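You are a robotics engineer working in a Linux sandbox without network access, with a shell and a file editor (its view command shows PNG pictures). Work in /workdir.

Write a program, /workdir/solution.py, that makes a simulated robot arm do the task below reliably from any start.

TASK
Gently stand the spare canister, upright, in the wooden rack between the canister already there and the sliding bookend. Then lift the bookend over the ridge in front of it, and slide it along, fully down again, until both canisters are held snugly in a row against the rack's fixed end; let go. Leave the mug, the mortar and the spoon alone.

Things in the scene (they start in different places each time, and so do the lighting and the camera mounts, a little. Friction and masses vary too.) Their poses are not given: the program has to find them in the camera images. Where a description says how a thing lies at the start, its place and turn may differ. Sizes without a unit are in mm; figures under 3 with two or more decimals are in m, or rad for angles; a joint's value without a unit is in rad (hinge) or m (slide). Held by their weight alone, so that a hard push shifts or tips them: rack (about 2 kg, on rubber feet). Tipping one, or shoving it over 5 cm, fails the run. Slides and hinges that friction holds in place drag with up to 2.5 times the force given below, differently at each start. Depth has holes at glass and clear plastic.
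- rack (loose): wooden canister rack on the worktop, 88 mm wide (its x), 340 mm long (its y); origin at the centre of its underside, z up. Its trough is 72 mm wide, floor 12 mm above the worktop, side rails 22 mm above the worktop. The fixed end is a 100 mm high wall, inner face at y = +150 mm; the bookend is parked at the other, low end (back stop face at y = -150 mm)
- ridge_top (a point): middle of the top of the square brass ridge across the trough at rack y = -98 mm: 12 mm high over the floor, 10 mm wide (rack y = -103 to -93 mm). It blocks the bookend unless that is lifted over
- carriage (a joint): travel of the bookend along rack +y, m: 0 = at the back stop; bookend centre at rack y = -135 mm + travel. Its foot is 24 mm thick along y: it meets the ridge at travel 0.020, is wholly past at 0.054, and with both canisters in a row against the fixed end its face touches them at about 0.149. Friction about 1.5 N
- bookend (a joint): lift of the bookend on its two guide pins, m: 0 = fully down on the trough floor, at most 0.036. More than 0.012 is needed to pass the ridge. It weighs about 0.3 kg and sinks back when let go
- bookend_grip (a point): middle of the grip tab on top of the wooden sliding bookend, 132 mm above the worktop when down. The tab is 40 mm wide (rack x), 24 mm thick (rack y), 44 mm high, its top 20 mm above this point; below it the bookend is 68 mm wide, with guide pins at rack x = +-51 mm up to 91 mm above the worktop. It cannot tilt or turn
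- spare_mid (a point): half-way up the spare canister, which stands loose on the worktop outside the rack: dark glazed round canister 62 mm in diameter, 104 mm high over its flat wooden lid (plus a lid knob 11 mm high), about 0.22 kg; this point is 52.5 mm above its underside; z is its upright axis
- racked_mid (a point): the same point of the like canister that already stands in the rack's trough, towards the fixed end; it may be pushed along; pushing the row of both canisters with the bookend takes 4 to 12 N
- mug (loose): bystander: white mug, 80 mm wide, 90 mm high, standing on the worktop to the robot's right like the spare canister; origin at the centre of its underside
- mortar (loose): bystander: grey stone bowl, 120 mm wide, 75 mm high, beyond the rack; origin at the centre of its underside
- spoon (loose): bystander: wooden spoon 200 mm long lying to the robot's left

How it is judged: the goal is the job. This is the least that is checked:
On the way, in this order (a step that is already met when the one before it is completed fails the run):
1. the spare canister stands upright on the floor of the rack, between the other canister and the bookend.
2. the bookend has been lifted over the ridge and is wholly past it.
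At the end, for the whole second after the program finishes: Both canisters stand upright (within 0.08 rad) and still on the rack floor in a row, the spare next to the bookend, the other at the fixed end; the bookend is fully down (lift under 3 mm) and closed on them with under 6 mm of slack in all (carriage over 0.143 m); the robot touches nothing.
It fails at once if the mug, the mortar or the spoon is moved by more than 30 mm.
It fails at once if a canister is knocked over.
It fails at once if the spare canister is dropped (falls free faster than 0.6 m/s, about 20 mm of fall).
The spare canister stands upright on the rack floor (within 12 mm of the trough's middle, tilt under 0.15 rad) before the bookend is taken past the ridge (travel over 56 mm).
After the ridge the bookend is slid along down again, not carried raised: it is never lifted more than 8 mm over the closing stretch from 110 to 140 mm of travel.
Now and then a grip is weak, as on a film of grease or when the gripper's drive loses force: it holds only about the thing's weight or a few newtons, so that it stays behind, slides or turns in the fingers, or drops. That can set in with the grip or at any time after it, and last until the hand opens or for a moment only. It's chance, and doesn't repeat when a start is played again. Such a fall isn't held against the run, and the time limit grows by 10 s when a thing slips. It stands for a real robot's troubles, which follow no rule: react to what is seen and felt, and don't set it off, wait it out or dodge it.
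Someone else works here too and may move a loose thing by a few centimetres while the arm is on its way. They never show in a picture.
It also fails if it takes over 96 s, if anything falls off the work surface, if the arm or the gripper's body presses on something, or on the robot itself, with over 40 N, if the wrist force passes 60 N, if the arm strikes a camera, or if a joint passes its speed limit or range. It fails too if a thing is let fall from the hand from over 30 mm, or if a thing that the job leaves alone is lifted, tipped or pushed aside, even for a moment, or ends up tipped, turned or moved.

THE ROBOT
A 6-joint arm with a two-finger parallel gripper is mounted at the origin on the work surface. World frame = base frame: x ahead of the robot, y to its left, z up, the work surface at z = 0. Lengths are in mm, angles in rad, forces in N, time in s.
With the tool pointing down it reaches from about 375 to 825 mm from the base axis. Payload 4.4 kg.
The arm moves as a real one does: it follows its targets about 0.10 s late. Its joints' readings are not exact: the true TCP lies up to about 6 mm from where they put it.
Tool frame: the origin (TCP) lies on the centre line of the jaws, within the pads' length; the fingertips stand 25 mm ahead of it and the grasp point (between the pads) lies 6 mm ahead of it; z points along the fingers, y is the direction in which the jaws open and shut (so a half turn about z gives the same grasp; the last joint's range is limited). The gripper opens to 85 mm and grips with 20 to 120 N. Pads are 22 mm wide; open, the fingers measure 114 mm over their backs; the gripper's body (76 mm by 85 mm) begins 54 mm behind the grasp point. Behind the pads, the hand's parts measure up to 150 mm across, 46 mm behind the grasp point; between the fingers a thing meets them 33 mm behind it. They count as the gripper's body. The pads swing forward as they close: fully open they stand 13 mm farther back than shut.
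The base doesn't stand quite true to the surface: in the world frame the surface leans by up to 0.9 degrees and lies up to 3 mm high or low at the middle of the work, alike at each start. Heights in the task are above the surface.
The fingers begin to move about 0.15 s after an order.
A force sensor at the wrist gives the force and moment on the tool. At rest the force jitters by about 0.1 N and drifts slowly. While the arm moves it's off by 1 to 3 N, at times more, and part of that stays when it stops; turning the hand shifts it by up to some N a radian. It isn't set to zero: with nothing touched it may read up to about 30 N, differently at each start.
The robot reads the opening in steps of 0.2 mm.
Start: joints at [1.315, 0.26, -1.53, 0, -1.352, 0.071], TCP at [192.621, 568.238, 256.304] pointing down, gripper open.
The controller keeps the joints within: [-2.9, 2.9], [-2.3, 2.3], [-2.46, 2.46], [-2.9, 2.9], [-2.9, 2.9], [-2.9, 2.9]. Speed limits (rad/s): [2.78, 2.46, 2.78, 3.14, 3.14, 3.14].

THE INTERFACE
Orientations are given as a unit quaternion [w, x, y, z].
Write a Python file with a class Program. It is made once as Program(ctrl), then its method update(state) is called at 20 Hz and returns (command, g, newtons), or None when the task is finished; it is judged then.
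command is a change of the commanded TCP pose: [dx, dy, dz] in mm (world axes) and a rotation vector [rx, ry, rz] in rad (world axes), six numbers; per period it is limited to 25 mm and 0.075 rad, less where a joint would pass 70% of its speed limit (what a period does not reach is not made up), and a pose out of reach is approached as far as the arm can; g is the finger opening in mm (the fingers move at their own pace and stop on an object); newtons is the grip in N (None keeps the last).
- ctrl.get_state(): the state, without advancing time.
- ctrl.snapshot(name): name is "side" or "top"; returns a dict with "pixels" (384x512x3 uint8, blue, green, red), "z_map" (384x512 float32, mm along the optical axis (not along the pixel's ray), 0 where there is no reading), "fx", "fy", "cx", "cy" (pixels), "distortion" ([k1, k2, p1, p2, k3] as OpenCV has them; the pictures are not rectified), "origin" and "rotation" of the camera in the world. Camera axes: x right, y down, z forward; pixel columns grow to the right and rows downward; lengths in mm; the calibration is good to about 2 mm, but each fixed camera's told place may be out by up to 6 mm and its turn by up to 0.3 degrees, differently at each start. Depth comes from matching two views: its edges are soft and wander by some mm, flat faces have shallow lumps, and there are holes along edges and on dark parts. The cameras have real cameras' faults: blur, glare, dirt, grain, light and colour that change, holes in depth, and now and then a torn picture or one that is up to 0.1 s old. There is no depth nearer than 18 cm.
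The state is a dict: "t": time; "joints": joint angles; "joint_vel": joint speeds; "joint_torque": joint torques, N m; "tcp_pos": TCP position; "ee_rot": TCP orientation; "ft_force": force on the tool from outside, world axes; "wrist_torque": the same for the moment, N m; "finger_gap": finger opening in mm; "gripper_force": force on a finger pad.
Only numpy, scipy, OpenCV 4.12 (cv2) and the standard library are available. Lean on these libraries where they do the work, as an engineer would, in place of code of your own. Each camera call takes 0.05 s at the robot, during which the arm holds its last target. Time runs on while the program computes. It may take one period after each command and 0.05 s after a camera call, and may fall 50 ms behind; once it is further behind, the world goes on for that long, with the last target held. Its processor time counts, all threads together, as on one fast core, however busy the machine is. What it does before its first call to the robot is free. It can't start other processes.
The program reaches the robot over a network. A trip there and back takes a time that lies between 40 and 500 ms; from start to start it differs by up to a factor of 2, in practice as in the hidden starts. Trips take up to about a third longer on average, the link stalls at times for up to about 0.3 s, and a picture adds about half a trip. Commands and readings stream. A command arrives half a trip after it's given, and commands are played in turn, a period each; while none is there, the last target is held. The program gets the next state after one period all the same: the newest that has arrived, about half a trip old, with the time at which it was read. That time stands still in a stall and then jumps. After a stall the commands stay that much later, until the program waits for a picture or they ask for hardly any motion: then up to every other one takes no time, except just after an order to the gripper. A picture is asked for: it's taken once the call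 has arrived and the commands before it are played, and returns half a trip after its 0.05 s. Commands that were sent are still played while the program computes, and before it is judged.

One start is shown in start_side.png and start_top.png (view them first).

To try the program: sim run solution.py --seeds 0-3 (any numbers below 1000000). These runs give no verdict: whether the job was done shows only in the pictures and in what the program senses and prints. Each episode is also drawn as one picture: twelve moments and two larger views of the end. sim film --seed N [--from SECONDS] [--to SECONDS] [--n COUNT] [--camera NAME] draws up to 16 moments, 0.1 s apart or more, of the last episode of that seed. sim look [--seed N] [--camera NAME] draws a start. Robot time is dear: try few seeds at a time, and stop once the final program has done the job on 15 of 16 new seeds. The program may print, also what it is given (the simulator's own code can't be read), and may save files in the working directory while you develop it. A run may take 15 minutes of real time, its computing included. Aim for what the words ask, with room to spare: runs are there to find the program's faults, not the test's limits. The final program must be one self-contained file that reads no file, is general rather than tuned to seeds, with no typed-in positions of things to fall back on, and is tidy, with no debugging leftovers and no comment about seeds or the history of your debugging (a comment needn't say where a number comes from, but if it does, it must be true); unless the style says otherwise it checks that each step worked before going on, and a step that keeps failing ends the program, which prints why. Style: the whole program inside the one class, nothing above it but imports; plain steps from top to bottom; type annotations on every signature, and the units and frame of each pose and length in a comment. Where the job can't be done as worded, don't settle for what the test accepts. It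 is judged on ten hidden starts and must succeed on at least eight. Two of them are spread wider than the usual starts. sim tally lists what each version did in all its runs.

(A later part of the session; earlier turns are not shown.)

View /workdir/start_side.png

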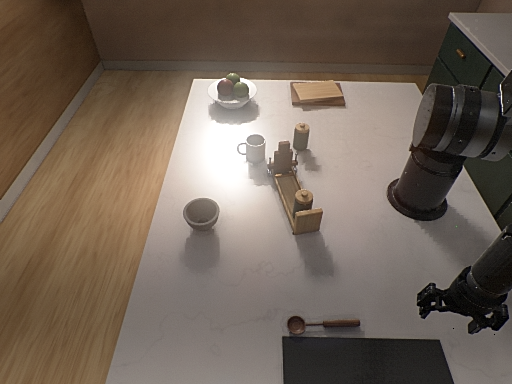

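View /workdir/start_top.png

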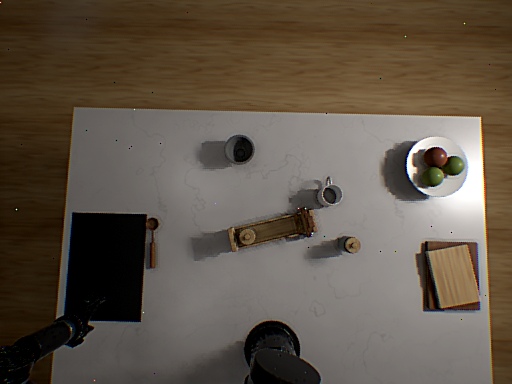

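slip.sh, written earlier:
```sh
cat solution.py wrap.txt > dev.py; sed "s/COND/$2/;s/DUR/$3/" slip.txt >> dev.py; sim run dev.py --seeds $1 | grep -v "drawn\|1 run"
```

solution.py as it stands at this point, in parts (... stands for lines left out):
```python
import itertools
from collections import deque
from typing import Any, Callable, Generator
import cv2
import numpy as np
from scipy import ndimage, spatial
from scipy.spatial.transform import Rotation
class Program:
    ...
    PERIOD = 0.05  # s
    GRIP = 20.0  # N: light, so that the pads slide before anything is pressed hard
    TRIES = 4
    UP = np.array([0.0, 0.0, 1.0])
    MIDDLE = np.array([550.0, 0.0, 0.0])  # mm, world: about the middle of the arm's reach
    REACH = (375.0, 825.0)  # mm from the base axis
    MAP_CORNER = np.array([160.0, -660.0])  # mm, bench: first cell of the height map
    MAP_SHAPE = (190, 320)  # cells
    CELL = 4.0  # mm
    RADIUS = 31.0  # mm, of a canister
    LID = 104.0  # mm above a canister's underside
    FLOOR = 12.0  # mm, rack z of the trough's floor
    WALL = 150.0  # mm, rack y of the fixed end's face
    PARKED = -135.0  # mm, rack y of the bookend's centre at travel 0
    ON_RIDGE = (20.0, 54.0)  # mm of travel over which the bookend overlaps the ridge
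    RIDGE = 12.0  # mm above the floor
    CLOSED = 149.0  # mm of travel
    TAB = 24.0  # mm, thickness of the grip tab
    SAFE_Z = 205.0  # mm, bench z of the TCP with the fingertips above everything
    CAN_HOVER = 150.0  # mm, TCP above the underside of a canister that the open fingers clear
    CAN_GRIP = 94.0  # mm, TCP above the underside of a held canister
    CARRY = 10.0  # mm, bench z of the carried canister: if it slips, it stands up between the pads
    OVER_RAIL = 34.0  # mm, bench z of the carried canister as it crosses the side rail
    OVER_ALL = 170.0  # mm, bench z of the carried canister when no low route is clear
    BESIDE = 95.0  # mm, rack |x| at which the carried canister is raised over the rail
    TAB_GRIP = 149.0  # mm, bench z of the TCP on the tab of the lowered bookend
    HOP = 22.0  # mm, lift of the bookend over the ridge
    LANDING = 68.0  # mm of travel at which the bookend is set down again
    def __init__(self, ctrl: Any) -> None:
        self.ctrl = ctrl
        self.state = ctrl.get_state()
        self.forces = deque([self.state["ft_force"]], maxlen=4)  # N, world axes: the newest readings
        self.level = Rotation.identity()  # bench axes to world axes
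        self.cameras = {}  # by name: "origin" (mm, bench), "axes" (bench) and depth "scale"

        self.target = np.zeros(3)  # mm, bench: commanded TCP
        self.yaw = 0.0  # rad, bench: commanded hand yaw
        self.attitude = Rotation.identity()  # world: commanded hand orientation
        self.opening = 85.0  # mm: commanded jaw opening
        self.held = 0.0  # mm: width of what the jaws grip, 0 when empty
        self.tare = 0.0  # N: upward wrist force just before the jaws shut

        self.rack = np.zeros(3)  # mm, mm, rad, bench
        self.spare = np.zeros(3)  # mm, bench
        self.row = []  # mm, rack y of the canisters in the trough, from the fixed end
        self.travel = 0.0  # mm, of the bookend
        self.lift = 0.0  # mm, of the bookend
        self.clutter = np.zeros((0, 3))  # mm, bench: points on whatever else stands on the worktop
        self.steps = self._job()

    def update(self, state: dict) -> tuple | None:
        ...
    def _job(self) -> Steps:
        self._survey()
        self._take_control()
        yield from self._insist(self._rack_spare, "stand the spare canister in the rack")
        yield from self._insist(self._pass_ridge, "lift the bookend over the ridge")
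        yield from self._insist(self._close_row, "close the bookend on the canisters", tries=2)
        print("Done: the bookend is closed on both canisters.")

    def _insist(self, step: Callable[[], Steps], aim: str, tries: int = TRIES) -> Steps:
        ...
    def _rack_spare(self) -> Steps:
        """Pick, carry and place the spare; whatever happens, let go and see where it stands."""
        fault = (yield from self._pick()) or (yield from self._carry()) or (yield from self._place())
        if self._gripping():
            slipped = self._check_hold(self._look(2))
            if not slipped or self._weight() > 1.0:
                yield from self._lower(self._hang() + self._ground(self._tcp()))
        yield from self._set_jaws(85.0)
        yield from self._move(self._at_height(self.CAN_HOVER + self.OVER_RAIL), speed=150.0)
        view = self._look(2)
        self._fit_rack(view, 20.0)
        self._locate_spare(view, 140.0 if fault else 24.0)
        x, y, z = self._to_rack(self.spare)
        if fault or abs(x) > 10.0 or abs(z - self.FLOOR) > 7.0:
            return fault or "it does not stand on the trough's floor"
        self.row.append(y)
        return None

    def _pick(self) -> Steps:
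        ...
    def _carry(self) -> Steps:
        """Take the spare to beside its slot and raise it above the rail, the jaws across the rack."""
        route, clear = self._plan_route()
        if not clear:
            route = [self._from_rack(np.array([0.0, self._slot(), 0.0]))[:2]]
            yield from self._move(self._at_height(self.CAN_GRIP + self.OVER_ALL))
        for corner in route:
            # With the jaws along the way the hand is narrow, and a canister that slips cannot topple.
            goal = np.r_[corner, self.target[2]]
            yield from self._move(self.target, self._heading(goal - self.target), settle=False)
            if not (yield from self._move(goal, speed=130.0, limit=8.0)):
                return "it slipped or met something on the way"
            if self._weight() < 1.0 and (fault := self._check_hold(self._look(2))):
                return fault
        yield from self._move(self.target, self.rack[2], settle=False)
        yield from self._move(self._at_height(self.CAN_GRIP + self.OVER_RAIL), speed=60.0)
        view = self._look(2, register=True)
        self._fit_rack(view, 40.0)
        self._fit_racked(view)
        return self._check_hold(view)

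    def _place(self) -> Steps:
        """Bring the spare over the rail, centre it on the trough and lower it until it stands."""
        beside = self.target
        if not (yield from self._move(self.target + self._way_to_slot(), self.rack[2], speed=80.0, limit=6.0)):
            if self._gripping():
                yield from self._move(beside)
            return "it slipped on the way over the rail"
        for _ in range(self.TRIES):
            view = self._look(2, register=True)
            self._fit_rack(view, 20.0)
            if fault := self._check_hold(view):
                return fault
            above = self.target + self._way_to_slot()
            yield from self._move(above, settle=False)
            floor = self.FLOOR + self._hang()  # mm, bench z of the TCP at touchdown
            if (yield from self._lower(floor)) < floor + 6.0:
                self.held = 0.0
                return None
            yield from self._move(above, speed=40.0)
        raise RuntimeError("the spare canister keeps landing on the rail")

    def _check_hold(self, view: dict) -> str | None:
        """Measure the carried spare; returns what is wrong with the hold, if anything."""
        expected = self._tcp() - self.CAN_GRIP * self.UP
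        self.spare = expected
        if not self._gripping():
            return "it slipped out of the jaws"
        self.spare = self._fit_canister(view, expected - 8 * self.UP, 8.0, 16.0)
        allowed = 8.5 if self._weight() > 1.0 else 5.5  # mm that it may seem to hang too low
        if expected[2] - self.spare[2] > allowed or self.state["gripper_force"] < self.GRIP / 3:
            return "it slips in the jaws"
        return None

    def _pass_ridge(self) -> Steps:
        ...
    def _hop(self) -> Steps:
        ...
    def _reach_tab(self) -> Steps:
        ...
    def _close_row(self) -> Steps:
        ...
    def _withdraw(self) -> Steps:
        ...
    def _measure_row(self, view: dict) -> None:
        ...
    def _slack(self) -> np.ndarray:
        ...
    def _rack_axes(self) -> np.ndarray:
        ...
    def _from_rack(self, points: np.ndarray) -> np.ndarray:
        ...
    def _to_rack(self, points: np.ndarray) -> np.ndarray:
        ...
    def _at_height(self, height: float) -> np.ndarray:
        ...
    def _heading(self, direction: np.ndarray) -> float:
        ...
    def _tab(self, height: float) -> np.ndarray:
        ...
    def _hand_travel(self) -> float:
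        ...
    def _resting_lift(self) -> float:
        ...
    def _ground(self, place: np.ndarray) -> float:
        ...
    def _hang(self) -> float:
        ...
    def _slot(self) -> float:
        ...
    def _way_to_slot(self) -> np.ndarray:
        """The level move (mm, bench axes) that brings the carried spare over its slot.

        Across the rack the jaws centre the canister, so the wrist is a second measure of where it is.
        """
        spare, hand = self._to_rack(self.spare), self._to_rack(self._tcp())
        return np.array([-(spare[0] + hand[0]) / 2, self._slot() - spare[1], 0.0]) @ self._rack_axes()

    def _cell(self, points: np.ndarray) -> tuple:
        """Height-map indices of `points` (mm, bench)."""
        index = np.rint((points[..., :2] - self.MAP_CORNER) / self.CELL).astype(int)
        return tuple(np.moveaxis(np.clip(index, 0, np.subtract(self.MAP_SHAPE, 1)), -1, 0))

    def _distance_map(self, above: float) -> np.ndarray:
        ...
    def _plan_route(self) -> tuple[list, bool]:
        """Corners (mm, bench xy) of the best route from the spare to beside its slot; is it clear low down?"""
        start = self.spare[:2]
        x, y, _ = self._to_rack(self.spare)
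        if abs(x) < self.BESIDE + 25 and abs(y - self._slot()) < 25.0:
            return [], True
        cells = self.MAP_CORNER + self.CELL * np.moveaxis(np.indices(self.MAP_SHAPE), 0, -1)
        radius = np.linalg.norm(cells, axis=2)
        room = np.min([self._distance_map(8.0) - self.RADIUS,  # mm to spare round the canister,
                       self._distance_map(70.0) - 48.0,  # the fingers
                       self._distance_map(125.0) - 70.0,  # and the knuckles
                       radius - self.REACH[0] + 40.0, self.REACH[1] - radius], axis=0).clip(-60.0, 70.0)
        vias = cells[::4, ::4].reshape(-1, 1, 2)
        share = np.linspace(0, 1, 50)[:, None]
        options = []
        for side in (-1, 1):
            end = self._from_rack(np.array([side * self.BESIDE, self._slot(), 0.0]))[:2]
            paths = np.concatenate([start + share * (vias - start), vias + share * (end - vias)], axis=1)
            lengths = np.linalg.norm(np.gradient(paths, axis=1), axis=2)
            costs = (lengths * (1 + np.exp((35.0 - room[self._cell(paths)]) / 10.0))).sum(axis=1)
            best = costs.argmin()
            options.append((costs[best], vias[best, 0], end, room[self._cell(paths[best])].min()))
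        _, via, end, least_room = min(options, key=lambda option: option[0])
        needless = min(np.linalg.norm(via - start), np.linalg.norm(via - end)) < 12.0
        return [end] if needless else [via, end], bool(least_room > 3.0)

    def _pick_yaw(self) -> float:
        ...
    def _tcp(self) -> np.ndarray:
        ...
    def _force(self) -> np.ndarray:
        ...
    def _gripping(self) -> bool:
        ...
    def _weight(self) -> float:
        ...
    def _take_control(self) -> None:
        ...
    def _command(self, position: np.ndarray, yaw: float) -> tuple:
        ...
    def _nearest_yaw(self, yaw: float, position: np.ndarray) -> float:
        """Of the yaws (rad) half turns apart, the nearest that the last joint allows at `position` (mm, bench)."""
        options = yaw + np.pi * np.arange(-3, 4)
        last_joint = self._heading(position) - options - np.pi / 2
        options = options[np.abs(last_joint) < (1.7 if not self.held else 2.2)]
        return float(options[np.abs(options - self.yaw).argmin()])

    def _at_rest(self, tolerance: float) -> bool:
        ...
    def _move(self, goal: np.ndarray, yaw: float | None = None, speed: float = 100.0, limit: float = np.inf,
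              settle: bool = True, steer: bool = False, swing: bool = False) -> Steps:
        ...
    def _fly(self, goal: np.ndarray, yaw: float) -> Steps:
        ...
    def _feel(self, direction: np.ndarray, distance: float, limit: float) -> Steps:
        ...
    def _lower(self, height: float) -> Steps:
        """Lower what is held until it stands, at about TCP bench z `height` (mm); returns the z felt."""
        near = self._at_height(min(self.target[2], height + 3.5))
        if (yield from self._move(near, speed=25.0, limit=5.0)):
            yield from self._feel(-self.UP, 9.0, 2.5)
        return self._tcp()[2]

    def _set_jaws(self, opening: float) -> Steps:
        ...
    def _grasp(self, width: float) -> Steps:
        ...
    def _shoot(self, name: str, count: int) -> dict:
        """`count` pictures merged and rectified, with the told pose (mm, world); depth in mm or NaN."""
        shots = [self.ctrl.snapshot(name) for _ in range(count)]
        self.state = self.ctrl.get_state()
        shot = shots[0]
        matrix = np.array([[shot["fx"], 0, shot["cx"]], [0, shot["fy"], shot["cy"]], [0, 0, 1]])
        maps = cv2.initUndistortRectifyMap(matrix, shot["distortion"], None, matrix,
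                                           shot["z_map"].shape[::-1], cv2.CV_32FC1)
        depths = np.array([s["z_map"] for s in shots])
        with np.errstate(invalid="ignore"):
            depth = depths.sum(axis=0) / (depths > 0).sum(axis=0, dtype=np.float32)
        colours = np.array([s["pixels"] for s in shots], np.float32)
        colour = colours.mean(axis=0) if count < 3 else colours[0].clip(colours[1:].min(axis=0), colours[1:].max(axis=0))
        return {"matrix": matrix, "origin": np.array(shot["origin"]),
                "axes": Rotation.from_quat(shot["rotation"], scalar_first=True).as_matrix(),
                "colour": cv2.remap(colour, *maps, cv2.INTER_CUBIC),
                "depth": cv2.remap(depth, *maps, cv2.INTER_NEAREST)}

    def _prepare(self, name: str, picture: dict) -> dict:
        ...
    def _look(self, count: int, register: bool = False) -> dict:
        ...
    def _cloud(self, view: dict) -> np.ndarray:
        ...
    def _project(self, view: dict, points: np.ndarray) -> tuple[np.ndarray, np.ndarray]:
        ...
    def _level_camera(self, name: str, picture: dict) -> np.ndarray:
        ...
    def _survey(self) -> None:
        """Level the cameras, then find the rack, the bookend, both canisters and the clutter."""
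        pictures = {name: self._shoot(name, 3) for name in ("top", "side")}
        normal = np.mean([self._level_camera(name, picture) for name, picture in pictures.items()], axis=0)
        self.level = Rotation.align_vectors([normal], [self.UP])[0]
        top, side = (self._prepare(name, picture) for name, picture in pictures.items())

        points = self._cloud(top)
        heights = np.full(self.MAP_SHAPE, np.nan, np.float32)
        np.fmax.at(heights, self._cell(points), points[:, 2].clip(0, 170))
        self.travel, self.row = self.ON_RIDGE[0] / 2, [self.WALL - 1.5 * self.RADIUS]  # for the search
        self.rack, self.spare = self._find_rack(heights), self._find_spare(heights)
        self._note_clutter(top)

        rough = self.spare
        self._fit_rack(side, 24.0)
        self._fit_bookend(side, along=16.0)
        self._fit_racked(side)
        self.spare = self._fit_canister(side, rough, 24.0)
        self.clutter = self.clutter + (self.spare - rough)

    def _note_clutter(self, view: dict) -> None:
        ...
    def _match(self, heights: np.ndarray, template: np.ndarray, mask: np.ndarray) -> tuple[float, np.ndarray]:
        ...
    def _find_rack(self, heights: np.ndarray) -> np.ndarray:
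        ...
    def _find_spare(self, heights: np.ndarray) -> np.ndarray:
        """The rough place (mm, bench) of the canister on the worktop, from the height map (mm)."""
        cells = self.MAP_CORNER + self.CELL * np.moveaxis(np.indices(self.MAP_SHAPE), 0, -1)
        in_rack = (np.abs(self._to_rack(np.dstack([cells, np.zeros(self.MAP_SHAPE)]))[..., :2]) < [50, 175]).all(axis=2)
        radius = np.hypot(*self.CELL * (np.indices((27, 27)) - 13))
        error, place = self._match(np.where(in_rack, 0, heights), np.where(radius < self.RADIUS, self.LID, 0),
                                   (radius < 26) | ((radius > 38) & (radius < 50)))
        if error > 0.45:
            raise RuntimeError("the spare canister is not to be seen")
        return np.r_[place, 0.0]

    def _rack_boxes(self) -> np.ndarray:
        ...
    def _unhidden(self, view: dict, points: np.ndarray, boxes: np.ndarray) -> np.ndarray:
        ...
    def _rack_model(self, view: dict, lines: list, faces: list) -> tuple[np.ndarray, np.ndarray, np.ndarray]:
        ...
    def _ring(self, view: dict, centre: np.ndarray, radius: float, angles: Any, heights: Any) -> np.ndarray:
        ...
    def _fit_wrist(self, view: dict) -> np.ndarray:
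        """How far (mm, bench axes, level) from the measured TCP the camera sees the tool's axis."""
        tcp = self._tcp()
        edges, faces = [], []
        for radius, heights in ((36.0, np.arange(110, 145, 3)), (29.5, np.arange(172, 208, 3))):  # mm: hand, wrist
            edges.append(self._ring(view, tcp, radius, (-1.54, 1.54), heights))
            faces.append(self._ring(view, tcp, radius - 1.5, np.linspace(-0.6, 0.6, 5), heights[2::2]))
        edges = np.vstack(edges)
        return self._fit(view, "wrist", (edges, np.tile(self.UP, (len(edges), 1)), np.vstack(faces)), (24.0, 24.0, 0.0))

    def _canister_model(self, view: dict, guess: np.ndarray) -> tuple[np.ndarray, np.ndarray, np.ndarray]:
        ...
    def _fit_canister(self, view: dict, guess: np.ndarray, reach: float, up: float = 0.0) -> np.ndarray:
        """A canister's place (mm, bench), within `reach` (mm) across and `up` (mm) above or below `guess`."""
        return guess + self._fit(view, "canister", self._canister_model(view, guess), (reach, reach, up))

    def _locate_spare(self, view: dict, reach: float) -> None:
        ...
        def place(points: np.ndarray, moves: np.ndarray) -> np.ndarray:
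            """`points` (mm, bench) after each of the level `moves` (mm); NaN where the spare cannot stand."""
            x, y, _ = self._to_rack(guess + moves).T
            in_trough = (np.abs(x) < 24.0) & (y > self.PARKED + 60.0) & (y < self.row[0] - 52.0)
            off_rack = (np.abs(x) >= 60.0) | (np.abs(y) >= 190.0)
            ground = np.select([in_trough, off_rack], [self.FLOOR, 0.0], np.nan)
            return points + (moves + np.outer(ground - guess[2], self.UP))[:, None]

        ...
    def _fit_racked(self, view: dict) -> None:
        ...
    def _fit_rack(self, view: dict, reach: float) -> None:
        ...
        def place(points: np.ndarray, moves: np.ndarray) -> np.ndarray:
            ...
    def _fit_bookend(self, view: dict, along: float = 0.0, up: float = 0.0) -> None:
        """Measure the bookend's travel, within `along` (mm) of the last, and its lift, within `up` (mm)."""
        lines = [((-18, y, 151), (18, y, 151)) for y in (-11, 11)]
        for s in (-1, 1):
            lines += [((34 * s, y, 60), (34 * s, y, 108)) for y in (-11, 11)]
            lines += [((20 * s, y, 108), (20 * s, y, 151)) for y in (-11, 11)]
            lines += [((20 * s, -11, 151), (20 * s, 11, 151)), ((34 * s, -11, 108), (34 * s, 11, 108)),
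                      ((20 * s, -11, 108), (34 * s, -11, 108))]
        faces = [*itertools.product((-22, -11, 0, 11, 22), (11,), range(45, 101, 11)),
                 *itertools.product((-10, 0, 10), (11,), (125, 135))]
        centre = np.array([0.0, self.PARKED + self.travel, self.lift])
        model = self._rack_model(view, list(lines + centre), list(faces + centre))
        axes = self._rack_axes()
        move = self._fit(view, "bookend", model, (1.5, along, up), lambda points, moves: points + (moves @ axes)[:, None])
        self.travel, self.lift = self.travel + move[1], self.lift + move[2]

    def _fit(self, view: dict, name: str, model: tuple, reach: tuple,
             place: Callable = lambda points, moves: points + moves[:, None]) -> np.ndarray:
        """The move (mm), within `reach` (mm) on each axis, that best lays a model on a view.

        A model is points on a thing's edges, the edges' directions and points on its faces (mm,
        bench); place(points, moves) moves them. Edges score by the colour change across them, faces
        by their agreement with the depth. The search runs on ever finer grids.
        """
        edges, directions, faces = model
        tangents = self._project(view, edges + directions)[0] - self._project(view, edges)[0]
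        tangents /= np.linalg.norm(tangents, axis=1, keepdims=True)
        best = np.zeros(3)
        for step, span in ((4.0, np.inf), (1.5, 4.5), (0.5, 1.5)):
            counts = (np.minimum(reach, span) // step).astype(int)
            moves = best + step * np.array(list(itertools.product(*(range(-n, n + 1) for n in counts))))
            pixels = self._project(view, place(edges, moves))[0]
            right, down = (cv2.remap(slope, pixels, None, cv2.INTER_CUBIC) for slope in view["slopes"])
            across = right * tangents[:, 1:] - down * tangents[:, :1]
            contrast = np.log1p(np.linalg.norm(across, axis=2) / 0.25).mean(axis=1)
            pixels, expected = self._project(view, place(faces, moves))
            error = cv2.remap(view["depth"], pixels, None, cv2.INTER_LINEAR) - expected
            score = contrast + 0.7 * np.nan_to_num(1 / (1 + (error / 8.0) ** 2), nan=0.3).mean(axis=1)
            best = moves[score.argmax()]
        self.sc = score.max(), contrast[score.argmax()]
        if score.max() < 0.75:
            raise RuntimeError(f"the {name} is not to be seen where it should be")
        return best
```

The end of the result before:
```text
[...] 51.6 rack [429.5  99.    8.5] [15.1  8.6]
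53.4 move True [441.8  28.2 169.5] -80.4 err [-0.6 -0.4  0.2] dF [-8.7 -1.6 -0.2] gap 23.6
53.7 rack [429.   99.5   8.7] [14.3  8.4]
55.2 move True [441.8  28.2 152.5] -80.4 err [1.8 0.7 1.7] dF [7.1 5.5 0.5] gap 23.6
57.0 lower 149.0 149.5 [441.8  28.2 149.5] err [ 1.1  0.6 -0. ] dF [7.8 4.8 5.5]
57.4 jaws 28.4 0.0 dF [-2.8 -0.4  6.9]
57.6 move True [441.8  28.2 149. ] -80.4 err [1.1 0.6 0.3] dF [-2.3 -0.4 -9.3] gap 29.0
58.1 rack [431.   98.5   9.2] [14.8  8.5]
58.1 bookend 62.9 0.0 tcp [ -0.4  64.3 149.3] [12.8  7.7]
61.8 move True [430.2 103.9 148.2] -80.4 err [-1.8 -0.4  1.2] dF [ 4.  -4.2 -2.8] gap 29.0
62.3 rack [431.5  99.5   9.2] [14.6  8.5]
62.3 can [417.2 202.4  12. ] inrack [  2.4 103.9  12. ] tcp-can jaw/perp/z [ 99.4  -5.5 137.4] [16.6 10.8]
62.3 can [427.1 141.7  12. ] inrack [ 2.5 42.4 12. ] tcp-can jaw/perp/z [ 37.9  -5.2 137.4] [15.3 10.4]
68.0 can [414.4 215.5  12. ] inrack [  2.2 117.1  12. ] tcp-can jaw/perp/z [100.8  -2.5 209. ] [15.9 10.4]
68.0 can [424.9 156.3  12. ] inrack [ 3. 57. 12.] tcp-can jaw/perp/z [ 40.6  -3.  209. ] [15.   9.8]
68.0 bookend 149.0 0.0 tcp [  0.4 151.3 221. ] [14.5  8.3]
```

```bash
cd /workdir; python3 - <<'E'
exec(open('ed.py').read())
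between("    def _place(","    def _check_hold",'''    def _place(self) -> Steps:
        """Bring the spare over the rail, centre it on the trough and lower it until it stands."""
        if not (yield from self._move(self.target + self._way_to_slot(), self.rack[2], speed=80.0, limit=6.0)):
            return (yield from self._retreat("it slipped on the way over the rail"))
        view = self._look(2, register=True)
        self._fit_rack(view, 20.0)
        if fault := self._check_hold(view):
            return fault
        if self.state["finger_gap"] > 2 * self.RADIUS + 0.5:
            return (yield from self._retreat("it hangs askew in the jaws"))
        yield from self._move(self.target + self._way_to_slot(), settle=False)
        floor = self.FLOOR + self._hang()  # mm, bench z of the TCP at touchdown
        if (yield from self._lower(floor)) > floor + 5.0:
            return (yield from self._retreat("it landed on the rail"))
        self.held = 0.0
        return None

    def _retreat(self, fault: str) -> Steps:
        """Take the spare, if it is still in the jaws, back to beside the rack; passes `fault` on."""
        if self._gripping():
            yield from self._move(self._at_height(self.CAN_GRIP + self.OVER_RAIL), speed=60.0)
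            yield from self._move(np.r_[self.beside, self.target[2]], speed=80.0, limit=6.0)
        return fault

''')
rep('''        if not clear:
''','''        if route:
            self.beside = route[-1]
        if not clear:
''')
rep('''        self.row = []  #''','''        self.beside = np.zeros(2)  # mm, bench xy: free place beside the spare's slot
        self.row = []  #''')
rep('''        self.clutter = self.clutter + (self.spare - rough)
''','''        self.clutter = self.clutter + (self.spare - rough)
        self.beside = self.spare[:2]
''')
rep("(1.7 if not self.held else 2.2)","2.1")
rep("near, speed=25.0","near, speed=20.0")
rep('''            slipped = self._check_hold(self._look(2))
            if not slipped or self._weight() > 1.0:
''','''            slipped = self._check_hold(self._look(2))
            if not slipped or self._weight() > 1.0:  # else it already rests on something
''')
save()
E
sh slip.sh 13 "can and s.target[2]>127 and abs(p[0])<45" 1.2; cp logs/51840.txt A.txt; grep -A60 SLIP A.txt | cut -c1-130; tail -3 A.txt
```

```text
seed 13: ran (94.59 s, 5.32 s of it while the program computed)
  peaks (forces smoothed over 0.04 s; joint_speed as a share of its limit): {'wrist_N': 31.08, 'joint_speed': 0.49}; upsets: ['spare was moved 32 mm at 6.0 s']
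  printed:
    Failed to stand the spare canister in the rack: it slips in the jaws.
    Failed to stand the spare canister in the rack: it hangs askew in the jaws.
    dev cutoff
    log 51840
25.4 SLIP
26.6 move True [611.6 137.6 128. ] -188.1 err [-0.1  0.5  0.3] dF [ 0.1 -0.6  1. ] gap 62.6
27.5 wrist [-0.5  1.5  0. ] [16.6 11.7]
27.5 rack [607.  103.5  -7.7] [13.2  8.9]
27.5 can [603.8 136.1  21.4] inrack [-7.6 31.8 21.4] tcp-can jaw/perp/z [ -7.6  -3.1 107. ] [14.   7.9]
28.4 can [605.4 135.2  20.4] inrack [-5.8 31.2 20.4] tcp-can jaw/perp/z [ -6.1  -3.4 108. ] [13.8  8.1]
29.6 move True [611.9 137.7 129.5] -188.1 err [ 1.3  0.3 -1.4] dF [ 3.9 -1.3 11.9] gap 60.8
29.6 move False [611.9 137.7 129.5] -188.1 err [ 1.3  0.3 -1.4] dF [ 4.  -1.3 18.2] gap 60.8
29.6 lower 117.0 128.0 [611.9 137.7 129.5] err [ 1.3  0.3 -1.4] dF [ 4.  -1.3 18.2]
30.2 jaws 84.6 0.0 dF [ -4.5   0.9 -17. ]
31.4 move True [611.9 137.7 184. ] -188.1 err [1.8 0.8 3.8] dF [0.2 0.3 0.1] gap 85.0
32.2 rack [607.  103.5  -7.7] [13.5  9.1]
32.2 can [610.3 134.4  18.5] inrack [-0.9 31.1 18.5] tcp-can jaw/perp/z [ -1.   -3.7 165.6] [13.4  8.3]
33.2 move True [610.3 134.4 168.5] -187.7 err [-2.7 -0.9 -3. ] dF [ 0.   0.1 -0.1] gap 85.0
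34.0 wrist [-0.5 -1.   0. ] [18.7 12.9]
34.0 can [609.3 136.7  20. ] inrack [-2.6 32.2 20. ] tcp-can jaw/perp/z [ -1.3   2.3 148.7] [13.3  8.2]
34.0 rack [607.5 105.   -7.7] [13.2  9. ]
36.3 move True [609.3 136.7 114. ] -187.7 err [-0.3  0.5  0.9] dF [-0. -0.  0.] gap 85.0
37.1 jaws 63.7 19.3 dF [ 1.  -0.3 12.6]
38.1 move True [609.3 136.7 128. ] -187.7 err [-0.4  0.5  0.2] dF [ -1.3   0.2 -14. ] gap 63.4
38.4 move True [609.3 136.7 128. ] -187.7 err [-0.   0.6  1.1] dF [ 0.1 -0.1 -0.4] gap 63.4
39.2 wrist [-0.5  1.   0. ] [17.1 11.9]
39.2 rack [608.5 104.   -7.1] [13.3  8.9]
39.2 can [620.7 216.4  12. ] inrack [ -1.9 113.1  12. ] tcp-can jaw/perp/z [ -0.2  80.  117.9] [14.8  9.4]
39.2 can [607.6 137.2  34.4] inrack [-5.  32.8 34.4] tcp-can jaw/perp/z [-2.5 -0.3 95.5] [13.8  7.9]
40.2 move True [612.7 134.6 128. ] -187.1 err [0.3 3.  0.3] dF [0.1 0.2 0.3] gap 63.4
41.0 wrist [ 0.5 -0.5  0. ] [16.3 11.1]
41.0 rack [607.  104.5  -8.1] [13.1  8.9]
41.0 can [613.6 135.   34.3] inrack [ 2.3 31.1 34.3] tcp-can jaw/perp/z [ 0. -0. 94.] [13.9  9. ]
41.4 move True [612.7 134.6 128. ] -187.1 err [0.4 0.3 0.9] dF [-0.  -0.3 -0.1] gap 63.4
43.5 move True [516.7 149.2 128. ] -187.1 err [ 0.4 -0.1  0.9] dF [-0.2 -0.3 -0.1] gap 63.4
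44.3 can [510.7 147.6  33.2] inrack [-101.4   29.1   33.2] tcp-can jaw/perp/z [-5.7 -2.7 95.5] [14.1  7.9]
47.0 move True [516.8 149.6 101.4] -187.1 err [ 0.4  0.2 -1.2] dF [-5.1  0.5 21.4] gap 63.4
47.0 move False [516.8 149.6 101.4] -187.1 err [ 0.4  0.2 -1.2] dF [-6.6  1.1 32. ] gap 63.4
47.0 lower 94.5 100.1 [516.8 149.6 101.4] err [ 0.4  0.2 -1.2] dF [-6.6  1.1 32. ]
47.6 jaws 84.8 0.0 dF [  6.9  -0.4 -29.8]
48.9 move True [516.8 149.6 184. ] -187.1 err [0.8 1.1 1.8] dF [-0.  -0.2 -0.2] gap 85.0
49.7 rack [606.5 104.   -8.9] [15.6  9.4]
49.7 can [506.9 148.1   0. ] inrack [-105.2   28.2    0. ] tcp-can jaw/perp/z [-10.1  -3.8 185.8] [16.6 10.4]
51.0 move True [506.9 148.1 150. ] -188.9 err [-2.7 -0.8 -2.9] dF [-0.  -0.  -0.5] gap 85.0
51.8 wrist [ 1.  -0.5  0. ] [21.6 15.1]
51.8 can [505.8 147.9   0. ] inrack [-105.2   27.5    0. ] tcp-can jaw/perp/z [ -0.9  -0.6 150.7] [16.8 10.5]
51.8 rack [606.  104.   -8.1] [15.7  9.6]
54.0 move True [505.8 147.9  94. ] -188.9 err [-0.3  0.4  0.9] dF [ 0.3 -0.1 -0.1] gap 85.0
54.8 jaws 61.4 18.3 dF [-3.3  0.3 21.9]
55.6 move True [505.8 147.9 104. ] -188.9 err [-2.2 -0.3 -1.4] dF [  3.1  -0.3 -23. ] gap 61.2
56.4 can [505.9 149.5  12.1] inrack [-105.5   30.9   12.1] tcp-can jaw/perp/z [-0.2  1.  93. ] [16.6 10.5]
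57.6 move True [505.8 147.9 128. ] -188.1 err [1.  1.  2.8] dF [-0.   0.1  0.2] gap 61.2
58.4 wrist [-0.5  0.   0. ] [21.8 15.1]
58.4 rack [606.5 104.5  -7.9] [16.5 10.1]
58.4 can [622. 217.  12.] inrack [ -0.1 113.6  12. ] tcp-can jaw/perp/z [105.   84.5 116.7] [13.7  8.5]
58.4 can [506.7 148.1  35.7] inrack [-104.8   29.5   35.7] tcp-can jaw/perp/z [ 0.5  0.1 93. ] [17.8 11.7]
61.1 move True [610.2 135.6 128. ] -187.9 err [-0.   0.3  0.4] dF [-0.  -0.2 -0.3] gap 61.2
61.9 wrist [0. 0. 0.] [17. 12.]
61.9 rack [607.5 104.   -7.5] [13.   8.9]
61.9 can [609.8 139.3  36.4] inrack [-2.3 35.3 36.4] tcp-can jaw/perp/z [-1.   3.4 92. ] [16.6 10.5]
63.8 move True [611.5 131.6 110. ] -187.9 err [ 0.3 -0.2  1.3] dF [ 0.1 -0.4  0.1] gap 61.2
65.3 lower 106.5 107.3 [611.5 131.6 107.4] err [-0.   0.5 -0.1] dF [-0.6  1.7 10.8]
66.0 jaws 84.8 0.0 dF [ 0.5 -1.9 -9.2]
67.2 move True [611.5 131.6 184. ] -187.9 err [0.9 0.9 2.6] dF [-0.1  0.2  0.1] gap 85.0
68.0 rack [606.5 104.5  -7.7] [13.5  9.2]
90.1 can [620.  216.8  12. ] inrack [ -1.5 113.4  12. ] tcp-can jaw/perp/z [106.7   1.8 136.9] [15.6 10. ]
90.1 can [610.8 147.8  12. ] inrack [-2.7 43.7 12. ] tcp-can jaw/perp/z [ 37.    1.4 136.9] [14.7  9.2]
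91.4 move True [608.4 119.9 148.4] -97.9 err [-0.1 -0.   0.6] dF [-2.7 -0.1  1.2] gap 29.0
```

```bash
cd /workdir; python3 - <<'E'
exec(open('ed.py').read())
a='''        if self.state["finger_gap"] > 2 * self.RADIUS + 0.5:
            return (yield from self._retreat("it hangs askew in the jaws"))
'''
rep(a,'')
rep('''lower it until it stands."""
''','''lower it until it stands."""
'''+a)
rep("        self.sc = score.max(), contrast[score.argmax()]\n","")
rep('''             place: Callable = lambda points, moves: points + moves[:, None]) -> np.ndarray:''','''             place: Callable[[np.ndarray, np.ndarray], np.ndarray]) -> np.ndarray:''')
rep('''    def _fit(self, view''','''    def _shifted(self, points: np.ndarray, moves: np.ndarray) -> np.ndarray:
        """`points` (mm, bench) after each of `moves` (mm, bench axes)."""
        return points + moves[:, None]

    def _slid(self, points: np.ndarray, moves: np.ndarray) -> np.ndarray:
        """`points` (mm, bench) after each of `moves` (mm, rack axes)."""
        return self._shifted(points, moves @ self._rack_axes())

    def _fit(self, view''')
rep('''        axes = self._rack_axes()
        move = self._fit(view, "bookend", model, (1.5, along, up), lambda points, moves: points + (moves @ axes)[:, None])''','''        move = self._fit(view, "bookend", model, (1.5, along, up), self._slid)''')
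rep('''self._canister_model(view, guess), (reach, reach, up))''','''self._canister_model(view, guess), (reach, reach, up), self._shifted)''')
rep('''        return self._fit(view, "wrist", (edges, np.tile(self.UP, (len(edges), 1)), np.vstack(faces)), (24.0, 24.0, 0.0))''','''        model = edges, np.tile(self.UP, (len(edges), 1)), np.vstack(faces)
        return self._fit(view, "wrist", model, (28.0, 28.0, 0.0), self._shifted)''')
rep("return points + (moves + np.outer(ground - guess[2], self.UP))[:, None]","return self._shifted(points, moves + np.outer(ground - guess[2], self.UP))")
rep('''        print("Done: the bookend is closed on both canisters.")''','''        print(f"Done: the bookend is closed on both canisters, at {self.travel:.0f} mm of travel.")''')
rep('''        colour = colours.mean(axis=0) if count < 3 else colours[0].clip(colours[1:].min(axis=0), colours[1:].max(axis=0))
''','''        colour = np.median(colours, axis=0) if count > 2 else colours.mean(axis=0)
''')
rep('''        in_rack = (np.abs(self._to_rack(np.dstack([cells, np.zeros(self.MAP_SHAPE)]))[..., :2]) < [50, 175]).all(axis=2)
''','''        in_rack = (np.abs(self._to_rack(cells)[..., :2]) < [50, 175]).all(axis=2)
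''')
rep('''        cells = self.MAP_CORNER + self.CELL * np.moveaxis(np.indices(self.MAP_SHAPE), 0, -1)
        in_rack''','''        cells = self._map_points()
        in_rack''')
rep('''        cells = self.MAP_CORNER + self.CELL * np.moveaxis(np.indices(self.MAP_SHAPE), 0, -1)
''','''        cells = self._map_points()[..., :2]
''')
rep('''    def _cell(''','''    def _map_points(self) -> np.ndarray:
        """The point (mm, bench) on the worktop of each height-map cell."""
        cells = self.MAP_CORNER + self.CELL * np.moveaxis(np.indices(self.MAP_SHAPE), 0, -1)
        return np.dstack([cells, np.zeros(self.MAP_SHAPE)])

    def _cell(''')
save()
E
awk 'length>120{print FILENAME": "FNR": "length}' solution.py; wc -l solution.py; sed -n 1,440p solution.py
```

```text
857 solution.py
import itertools
from collections import deque
from typing import Any, Callable, Generator

import cv2
import numpy as np
from scipy import ndimage, spatial
from scipy.spatial.transform import Rotation


class Program:
    """Stands the spare canister in the rack, then closes the bookend on the row.

    Lengths are in mm, angles in rad, forces in N, times in s.
    Bench frame: the world frame, turned about MIDDLE so that the worktop is z = 0.
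    Rack frame: as in the task. The rack's pose is (x, y, yaw) in the bench frame.
    A canister's place is the centre of its underside.
    The hand points down; its yaw is the bench heading of the axis along which the jaws shut.

    The top camera finds things roughly. The side camera measures them, and is registered to
    the arm by the wrist, which it sees in the same pictures.
    """

    Steps = Generator[tuple, None, Any]  # yields one (command, opening, grip) each period

    PERIOD = 0.05  # s
    GRIP = 20.0  # N: light, so that the pads slide before anything is pressed hard
    TRIES = 4
    UP = np.array([0.0, 0.0, 1.0])
    MIDDLE = np.array([550.0, 0.0, 0.0])  # mm, world: about the middle of the arm's reach
    REACH = (375.0, 825.0)  # mm from the base axis
    MAP_CORNER = np.array([160.0, -660.0])  # mm, bench: first cell of the height map
    MAP_SHAPE = (190, 320)  # cells
    CELL = 4.0  # mm

    RADIUS = 31.0  # mm, of a canister
    LID = 104.0  # mm above a canister's underside
    FLOOR = 12.0  # mm, rack z of the trough's floor
    WALL = 150.0  # mm, rack y of the fixed end's face
    PARKED = -135.0  # mm, rack y of the bookend's centre at travel 0
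    ON_RIDGE = (20.0, 54.0)  # mm of travel over which the bookend overlaps the ridge
    RIDGE = 12.0  # mm above the floor
    CLOSED = 149.0  # mm of travel
    TAB = 24.0  # mm, thickness of the grip tab

    SAFE_Z = 205.0  # mm, bench z of the TCP with the fingertips above everything
    CAN_HOVER = 150.0  # mm, TCP above the underside of a canister that the open fingers clear
    CAN_GRIP = 94.0  # mm, TCP above the underside of a held canister
    CARRY = 10.0  # mm, bench z of the carried canister: if it slips, it stands up between the pads
    OVER_RAIL = 34.0  # mm, bench z of the carried canister as it crosses the side rail
    OVER_ALL = 170.0  # mm, bench z of the carried canister when no low route is clear
    BESIDE = 95.0  # mm, rack |x| at which the carried canister is raised over the rail
    TAB_GRIP = 149.0  # mm, bench z of the TCP on the tab of the lowered bookend
    HOP = 22.0  # mm, lift of the bookend over the ridge
    LANDING = 68.0  # mm of travel at which the bookend is set down again

    def __init__(self, ctrl: Any) -> None:
        self.ctrl = ctrl
        self.state = ctrl.get_state()
        self.forces = deque([self.state["ft_force"]], maxlen=4)  # N, world axes: the newest readings
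        self.level = Rotation.identity()  # bench axes to world axes
        self.cameras = {}  # by name: "origin" (mm, bench), "axes" (bench) and depth "scale"

        self.target = np.zeros(3)  # mm, bench: commanded TCP
        self.yaw = 0.0  # rad, bench: commanded hand yaw
        self.attitude = Rotation.identity()  # world: commanded hand orientation
        self.opening = 85.0  # mm: commanded jaw opening
        self.held = 0.0  # mm: width of what the jaws grip, 0 when empty
        self.tare = 0.0  # N: upward wrist force just before the jaws shut

        self.rack = np.zeros(3)  # mm, mm, rad, bench
        self.spare = np.zeros(3)  # mm, bench
        self.beside = np.zeros(2)  # mm, bench xy: free place beside the spare's slot
        self.row = []  # mm, rack y of the canisters in the trough, from the fixed end
        self.travel = 0.0  # mm, of the bookend
        self.lift = 0.0  # mm, of the bookend
        self.clutter = np.zeros((0, 3))  # mm, bench: points on whatever else stands on the worktop
        self.steps = self._job()

    def update(self, state: dict) -> tuple | None:
        self.state = state
        self.forces.append(state["ft_force"])
        try:
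            return next(self.steps, None)
        except RuntimeError as reason:
            print(f"Stopped: {reason}.")
            return None

    # ------------------------------------------------------------------ the job

    def _job(self) -> Steps:
        self._survey()
        self._take_control()
        yield from self._insist(self._rack_spare, "stand the spare canister in the rack")
        yield from self._insist(self._pass_ridge, "lift the bookend over the ridge")
        yield from self._insist(self._close_row, "close the bookend on the canisters", tries=2)
        print(f"Done: the bookend is closed on both canisters, at {self.travel:.0f} mm of travel.")

    def _insist(self, step: Callable[[], Steps], aim: str, tries: int = TRIES) -> Steps:
        """Repeat a step, which returns what went wrong or None, until it works."""
        for _ in range(tries):
            fault = yield from step()
            if fault is None:
                return
            print(f"Failed to {aim}: {fault}.")
        raise RuntimeError(f"could not {aim} in {tries} tries")

    def _rack_spare(self) -> Steps:
        """Pick, carry and place the spare; whatever happens, let go and see where it stands."""
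        fault = (yield from self._pick()) or (yield from self._carry()) or (yield from self._place())
        if self._gripping():
            slipped = self._check_hold(self._look(2))
            if not slipped or self._weight() > 1.0:  # else it already rests on something
                yield from self._lower(self._hang() + self._ground(self._tcp()))
        yield from self._set_jaws(85.0)
        yield from self._move(self._at_height(self.CAN_HOVER + self.OVER_RAIL), speed=150.0)
        view = self._look(2)
        self._fit_rack(view, 20.0)
        self._locate_spare(view, 140.0 if fault else 24.0)
        x, y, z = self._to_rack(self.spare)
        if fault or abs(x) > 10.0 or abs(z - self.FLOOR) > 7.0:
            return fault or "it does not stand on the trough's floor"
        self.row.append(y)
        return None

    def _pick(self) -> Steps:
        """Grip the spare and lift it clear of what it stands on."""
        yield from self._fly(self.spare + self.CAN_HOVER * self.UP, self._pick_yaw())
        for _ in range(self.TRIES):
            view = self._look(2, register=True)
            self._locate_spare(view, 70.0)
            if np.linalg.norm((self.spare - self._tcp())[:2]) < 7.0:
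                break
            yield from self._move(self.spare + self.CAN_HOVER * self.UP, self._pick_yaw())
        else:
            return "it is not under the hand"
        self._fit_rack(view, 48.0)
        self._note_clutter(view)
        yield from self._move(self.spare + self.CAN_HOVER * self.UP, settle=False)
        if not (yield from self._move(self.spare + self.CAN_GRIP * self.UP, speed=60.0, limit=8.0)):
            return "a finger met something on the way down"
        if not (yield from self._grasp(2 * self.RADIUS)):
            return "the jaws did not shut on it"
        height = self.OVER_RAIL if self._ground(self.spare) else self.CARRY
        yield from self._move(self._at_height(self.CAN_GRIP + height), speed=40.0)
        return None if self._weight() > 1.3 else self._check_hold(self._look(2))

    def _carry(self) -> Steps:
        """Take the spare to beside its slot and raise it above the rail, the jaws across the rack."""
        route, clear = self._plan_route()
        if route:
            self.beside = route[-1]
        if not clear:
            route = [self._from_rack(np.array([0.0, self._slot(), 0.0]))[:2]]
            yield from self._move(self._at_height(self.CAN_GRIP + self.OVER_ALL))
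        for corner in route:
            # With the jaws along the way the hand is narrow, and a canister that slips cannot topple.
            goal = np.r_[corner, self.target[2]]
            yield from self._move(self.target, self._heading(goal - self.target), settle=False)
            if not (yield from self._move(goal, speed=130.0, limit=8.0)):
                return "it slipped or met something on the way"
            if self._weight() < 1.0 and (fault := self._check_hold(self._look(2))):
                return fault
        yield from self._move(self.target, self.rack[2], settle=False)
        yield from self._move(self._at_height(self.CAN_GRIP + self.OVER_RAIL), speed=60.0)
        view = self._look(2, register=True)
        self._fit_rack(view, 40.0)
        self._fit_racked(view)
        return self._check_hold(view)

    def _place(self) -> Steps:
        """Bring the spare over the rail, centre it on the trough and lower it until it stands."""
        if self.state["finger_gap"] > 2 * self.RADIUS + 0.5:
            return (yield from self._retreat("it hangs askew in the jaws"))
        if not (yield from self._move(self.target + self._way_to_slot(), self.rack[2], speed=80.0, limit=6.0)):
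            return (yield from self._retreat("it slipped on the way over the rail"))
        view = self._look(2, register=True)
        self._fit_rack(view, 20.0)
        if fault := self._check_hold(view):
            return fault
        yield from self._move(self.target + self._way_to_slot(), settle=False)
        floor = self.FLOOR + self._hang()  # mm, bench z of the TCP at touchdown
        if (yield from self._lower(floor)) > floor + 5.0:
            return (yield from self._retreat("it landed on the rail"))
        self.held = 0.0
        return None

    def _retreat(self, fault: str) -> Steps:
        """Take the spare, if it is still in the jaws, back to beside the rack; passes `fault` on."""
        if self._gripping():
            yield from self._move(self._at_height(self.CAN_GRIP + self.OVER_RAIL), speed=60.0)
            yield from self._move(np.r_[self.beside, self.target[2]], speed=80.0, limit=6.0)
        return fault

    def _check_hold(self, view: dict) -> str | None:
        """Measure the carried spare; returns what is wrong with the hold, if anything."""
        expected = self._tcp() - self.CAN_GRIP * self.UP
        self.spare = expected
        if not self._gripping():
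            return "it slipped out of the jaws"
        self.spare = self._fit_canister(view, expected - 8 * self.UP, 8.0, 16.0)
        allowed = 8.5 if self._weight() > 1.0 else 5.5  # mm that it may seem to hang too low
        if expected[2] - self.spare[2] > allowed or self.state["gripper_force"] < self.GRIP / 3:
            return "it slips in the jaws"
        return None

    def _pass_ridge(self) -> Steps:
        """Take the bookend past the ridge and leave it fully down, its tab between the slack jaws."""
        yield from self._reach_tab()
        fault = (yield from self._hop()) if self.travel < self.ON_RIDGE[1] + 6 else None
        if self._weight() > 1.5:
            yield from self._lower(self.TAB_GRIP + self._resting_lift())
        yield from self._set_jaws(self.TAB + 5)
        if fault:
            yield from self._move(self._at_height(self.SAFE_Z), speed=150.0)
            return fault
        yield from self._move(self._at_height(self.TAB_GRIP), speed=40.0, limit=10.0)
        view = self._look(2)
        self.lift = 0.0
        self._fit_rack(view, 24.0)
        self._fit_bookend(view, along=16.0)
        return None if self.travel > self.ON_RIDGE[1] + 2 else "it is not past the ridge"

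    def _hop(self) -> Steps:
        """Lift the bookend and move it over the ridge, in two stages so that a catch cannot shove the rack far."""
        if not (yield from self._grasp(self.TAB)):
            return "the jaws did not shut on the tab"
        start, start_travel = np.r_[self._tcp()[:2], self.TAB_GRIP + self.HOP], self._hand_travel()
        yield from self._move(start, speed=30.0, steer=True)
        self.lift = self.HOP
        for travel in (max(self.ON_RIDGE[0] + 13, start_travel), self.LANDING):
            if self._weight() < 1.5:
                self.lift = self.HOP / 2
                self._fit_bookend(self._look(2), up=16.0)
                if not self._gripping() or self.lift < self.HOP - 6.0:
                    return "it slips in the jaws"
            goal = start + (travel - start_travel) * self._rack_axes()[1]
            arrived = yield from self._move(goal, speed=35.0, limit=8.0, steer=True)
            self._fit_rack(self._look(1), 20.0)
            self.travel = self._hand_travel()
            if not arrived or self.travel < travel - 8.0:
                return "it slipped out or caught on the ridge"
        return None

    def _reach_tab(self) -> Steps:
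        """Measure the bookend from above it and lower the open jaws round its tab."""
        yield from self._fly(self._tab(self.SAFE_Z), self.rack[2] + np.pi / 2)
        for _ in range(self.TRIES):
            view = self._look(2, register=True)
            self._fit_rack(view, 40.0)
            self.lift = self._resting_lift()
            self._fit_bookend(view, along=40.0)
            self.lift = self._resting_lift()
            self._fit_bookend(view, along=16.0)
            if np.linalg.norm((self._tab(0.0) - self._tcp())[:2]) < 15.0:
                break
            yield from self._move(self._tab(self.SAFE_Z), self.rack[2] + np.pi / 2)
        else:
            raise RuntimeError("the bookend is not under the hand")
        near_row = self.PARKED + self.travel > self.row[-1] - 65.0
        self.opening = self.TAB + (12.0 if near_row else 30.0)
        yield from self._move(self._tab(self.SAFE_Z - 10), self.rack[2] + np.pi / 2, settle=False)
        if not (yield from self._move(self._tab(self.TAB_GRIP + self.lift), speed=60.0, limit=10.0)):
            raise RuntimeError("a finger met something beside the tab")

    def _close_row(self) -> Steps:
        """Push the lowered bookend with the slack jaws until the row is snug, let go and check.

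        The rack slides under little more force than the row does, so the end is approached by
        sight and only the last few mm are felt for.
        """
        if self.target[2] > self.TAB_GRIP + self.HOP:
            yield from self._reach_tab()
        along, origin = self._rack_axes()[1], self.rack[:2]
        play = (self.opening - self.TAB) / 2  # mm between the pushing finger and a centred tab
        yield from self._move(self.target + (play + max(self.CLOSED - 12 - self.travel, 0.0)) * along,
                              speed=35.0, limit=18.0, steer=True)
        self.travel = self._hand_travel() - play
        self._measure_row(self._look(2))
        if np.linalg.norm(self.rack[:2] - origin) > 25.0:
            yield from self._withdraw()
            raise RuntimeError("the rack slides instead of the canisters")
        slack = np.median([self.CLOSED - self._hand_travel() + play + 2.5, *self._slack()])  # mm
        yield from self._move(self.target + max(slack - 3.0, 0.0) * along, speed=15.0, limit=12.0)
        stopped = yield from self._feel(along, 9.0, 2.0)
        yield from self._withdraw()

        view = self._look(3)
        self.travel = self.CLOSED
        self._measure_row(view)
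        self._fit_bookend(view, along=20.0)
        if np.abs(self._slack()).mean() > (4.5 if stopped else 2.5) or self.travel < self.CLOSED - 5.0:
            return "there is slack in the row"
        return None

    def _withdraw(self) -> Steps:
        """Ease off the tab and raise the hand clear."""
        yield from self._set_jaws(max(self.opening, self.TAB + 10))
        yield from self._move(self.target - 2.0 * self._rack_axes()[1], settle=False)
        yield from self._move(self._at_height(self.SAFE_Z + 15), speed=100.0)

    def _measure_row(self, view: dict) -> None:
        """Measure the rack and both canisters, which the bookend may have pushed along."""
        face = self.PARKED + self.travel + self.TAB / 2  # mm, rack y
        self.row = [max(self.row[0], face + 3 * self.RADIUS), max(self.row[1], face + self.RADIUS)]
        self._fit_rack(view, 28.0)
        places = [self._fit_canister(view, self._from_rack(np.array([0.0, y, self.FLOOR])), 24.0) for y in self.row]
        self.row = list(self._to_rack(np.array(places))[:, 1])

    def _slack(self) -> np.ndarray:
        """How far (mm) each canister stands short of its place in the closed row."""
        return self.WALL - self.RADIUS * np.array([1.0, 3.0]) - self.row

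    # ------------------------------------------------------------------ geometry and planning

    def _rack_axes(self) -> np.ndarray:
        """The rack's x, y and z axes as rows, in bench axes."""
        return Rotation.from_euler("z", self.rack[2]).as_matrix().T

    def _from_rack(self, points: np.ndarray) -> np.ndarray:
        """Points (mm) from the rack frame to the bench frame."""
        return points @ self._rack_axes() + np.r_[self.rack[:2], 0]

    def _to_rack(self, points: np.ndarray) -> np.ndarray:
        """Points (mm) from the bench frame to the rack frame."""
        return (points - np.r_[self.rack[:2], 0]) @ self._rack_axes().T

    def _at_height(self, height: float) -> np.ndarray:
        """The commanded TCP (mm, bench) with its z set to `height` (mm)."""
        return np.r_[self.target[:2], height]

    def _heading(self, direction: np.ndarray) -> float:
        """The yaw (rad, bench) of `direction` (bench axes)."""
        return float(np.arctan2(direction[1], direction[0]))

    def _tab(self, height: float) -> np.ndarray:
        """The point (mm, bench) at `height` (mm) on the bookend's centre line."""
        return self._from_rack(np.array([0.0, self.PARKED + self.travel, height]))

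    def _hand_travel(self) -> float:
        """The travel (mm) of a bookend whose tab is centred in the jaws."""
        return self._to_rack(self._tcp())[1] - self.PARKED

    def _resting_lift(self) -> float:
        """The lift (mm) to which the bookend sinks at its travel: onto the ridge, if it surely overlaps that."""
        return self.RIDGE if self.ON_RIDGE[0] + 5 < self.travel < self.ON_RIDGE[1] else 0.0

    def _ground(self, place: np.ndarray) -> float:
        """The bench z (mm) on which a canister lowered at `place` (mm, bench) is expected to stand."""
        return self.FLOOR if (np.abs(self._to_rack(place)[:2]) < [60.0, 190.0]).all() else 0.0

    def _hang(self) -> float:
        """How far (mm) the carried spare's underside is below the TCP: as gripped, unless clearly seen lower."""
        return max(self.CAN_GRIP + 0.5, self._tcp()[2] - self.spare[2] - 3.0)

    def _slot(self) -> float:
        """Rack y (mm) at which the spare is stood: a little short of the other, but clear of the landing."""
        touching = self.row[0] - 2 * self.RADIUS
        return float(np.clip(self.PARKED + self.LANDING + 55.0, touching - 20.0, touching - 6.0))

    def _way_to_slot(self) -> np.ndarray:
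        """The level move (mm, bench axes) that brings the carried spare over its slot.

        Across the rack the jaws centre the canister, so the wrist is a second measure of where it is.
        """
        spare, hand = self._to_rack(self.spare), self._to_rack(self._tcp())
        return np.array([-(spare[0] + hand[0]) / 2, self._slot() - spare[1], 0.0]) @ self._rack_axes()

    def _map_points(self) -> np.ndarray:
        """The point (mm, bench) on the worktop of each height-map cell."""
        cells = self.MAP_CORNER + self.CELL * np.moveaxis(np.indices(self.MAP_SHAPE), 0, -1)
        return np.dstack([cells, np.zeros(self.MAP_SHAPE)])

    def _cell(self, points: np.ndarray) -> tuple:
        """Height-map indices of `points` (mm, bench)."""
        index = np.rint((points[..., :2] - self.MAP_CORNER) / self.CELL).astype(int)
        return tuple(np.moveaxis(np.clip(index, 0, np.subtract(self.MAP_SHAPE, 1)), -1, 0))

    def _distance_map(self, above: float) -> np.ndarray:
        """Each cell's distance (mm) from the rack and clutter that reach over bench z `above` (mm)."""
        free = np.ones(self.MAP_SHAPE, bool)
        free[self._cell(self.clutter[self.clutter[:, 2] > above])] = False
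        for x0, x1, y0, y1, _, z1 in self._rack_boxes():
            if z1 > above:
                grid = np.meshgrid(np.arange(x0, x1, 2.0), np.arange(y0, y1, 2.0), 0.0)
                free[self._cell(self._from_rack(np.stack(grid, axis=-1)))] = False
        return self.CELL * ndimage.distance_transform_edt(free)

    def _plan_route(self) -> tuple[list, bool]:
        """Corners (mm, bench xy) of the best route from the spare to beside its slot; is it clear low down?"""
        start = self.spare[:2]
        x, y, _ = self._to_rack(self.spare)
        if abs(x) < self.BESIDE + 25 and abs(y - self._slot()) < 25.0:
            return [], True
        cells = self._map_points()[..., :2]
        radius = np.linalg.norm(cells, axis=2)
        room = np.min([self._distance_map(8.0) - self.RADIUS,  # mm to spare round the canister,
                       self._distance_map(70.0) - 48.0,  # the fingers
                       self._distance_map(125.0) - 70.0,  # and the knuckles
                       radius - self.REACH[0] + 40.0, self.REACH[1] - radius], axis=0).clip(-60.0, 70.0)
        vias = cells[::4, ::4].reshape(-1, 1, 2)
        share = np.linspace(0, 1, 50)[:, None]
        options = []
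        for side in (-1, 1):
            end = self._from_rack(np.array([side * self.BESIDE, self._slot(), 0.0]))[:2]
            paths = np.concatenate([start + share * (vias - start), vias + share * (end - vias)], axis=1)
            lengths = np.linalg.norm(np.gradient(paths, axis=1), axis=2)
            costs = (lengths * (1 + np.exp((35.0 - room[self._cell(paths)]) / 10.0))).sum(axis=1)
            best = costs.argmin()
            options.append((costs[best], vias[best, 0], end, room[self._cell(paths[best])].min()))
        _, via, end, least_room = min(options, key=lambda option: option[0])
        needless = min(np.linalg.norm(via - start), np.linalg.norm(via - end)) < 12.0
        return [end] if needless else [via, end], bool(least_room > 3.0)

    def _pick_yaw(self) -> float:
        """The hand yaw (rad) for the pick: along the route's first leg, if the open hand has room so."""
        route, _ = self._plan_route()
        wanted = self._heading(route[0] - self.spare[:2]) if route else self.rack[2]
        yaws = wanted + np.radians([0, 20, -20, 40, -40, 60, -60, 90])
        ends = np.array([-1, 1])[:, None, None] * np.c_[np.cos(yaws), np.sin(yaws)]
        room = np.min([self._distance_map(above)[self._cell(self.spare[:2] + half_width * ends)]
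                       for above, half_width in ((65.0, 50.0), (110.0, 66.0))], axis=(0, 1))
        return float(yaws[np.minimum(room, 32.0).argmax()])

    # ------------------------------------------------------------------ motion

    def _tcp(self) -> np.ndarray:
        """The measured TCP (mm, bench)."""
        return self.level.inv().apply(self.state["tcp_pos"] - self.MIDDLE) + self.MIDDLE

    def _force(self) -> np.ndarray:
        """The smoothed wrist force (N, bench axes); only its changes mean anything."""
        return self.level.inv().apply(np.mean(self.forces, axis=0))

    def _gripping(self) -> bool:
        """Whether the jaws still stand at the width of what they gripped."""
        return bool(self.held > 0 and abs(self.state["finger_gap"] - self.held) < 6.0)

    def _weight(self) -> float:
        """The weight (N) that hangs in the jaws."""
```

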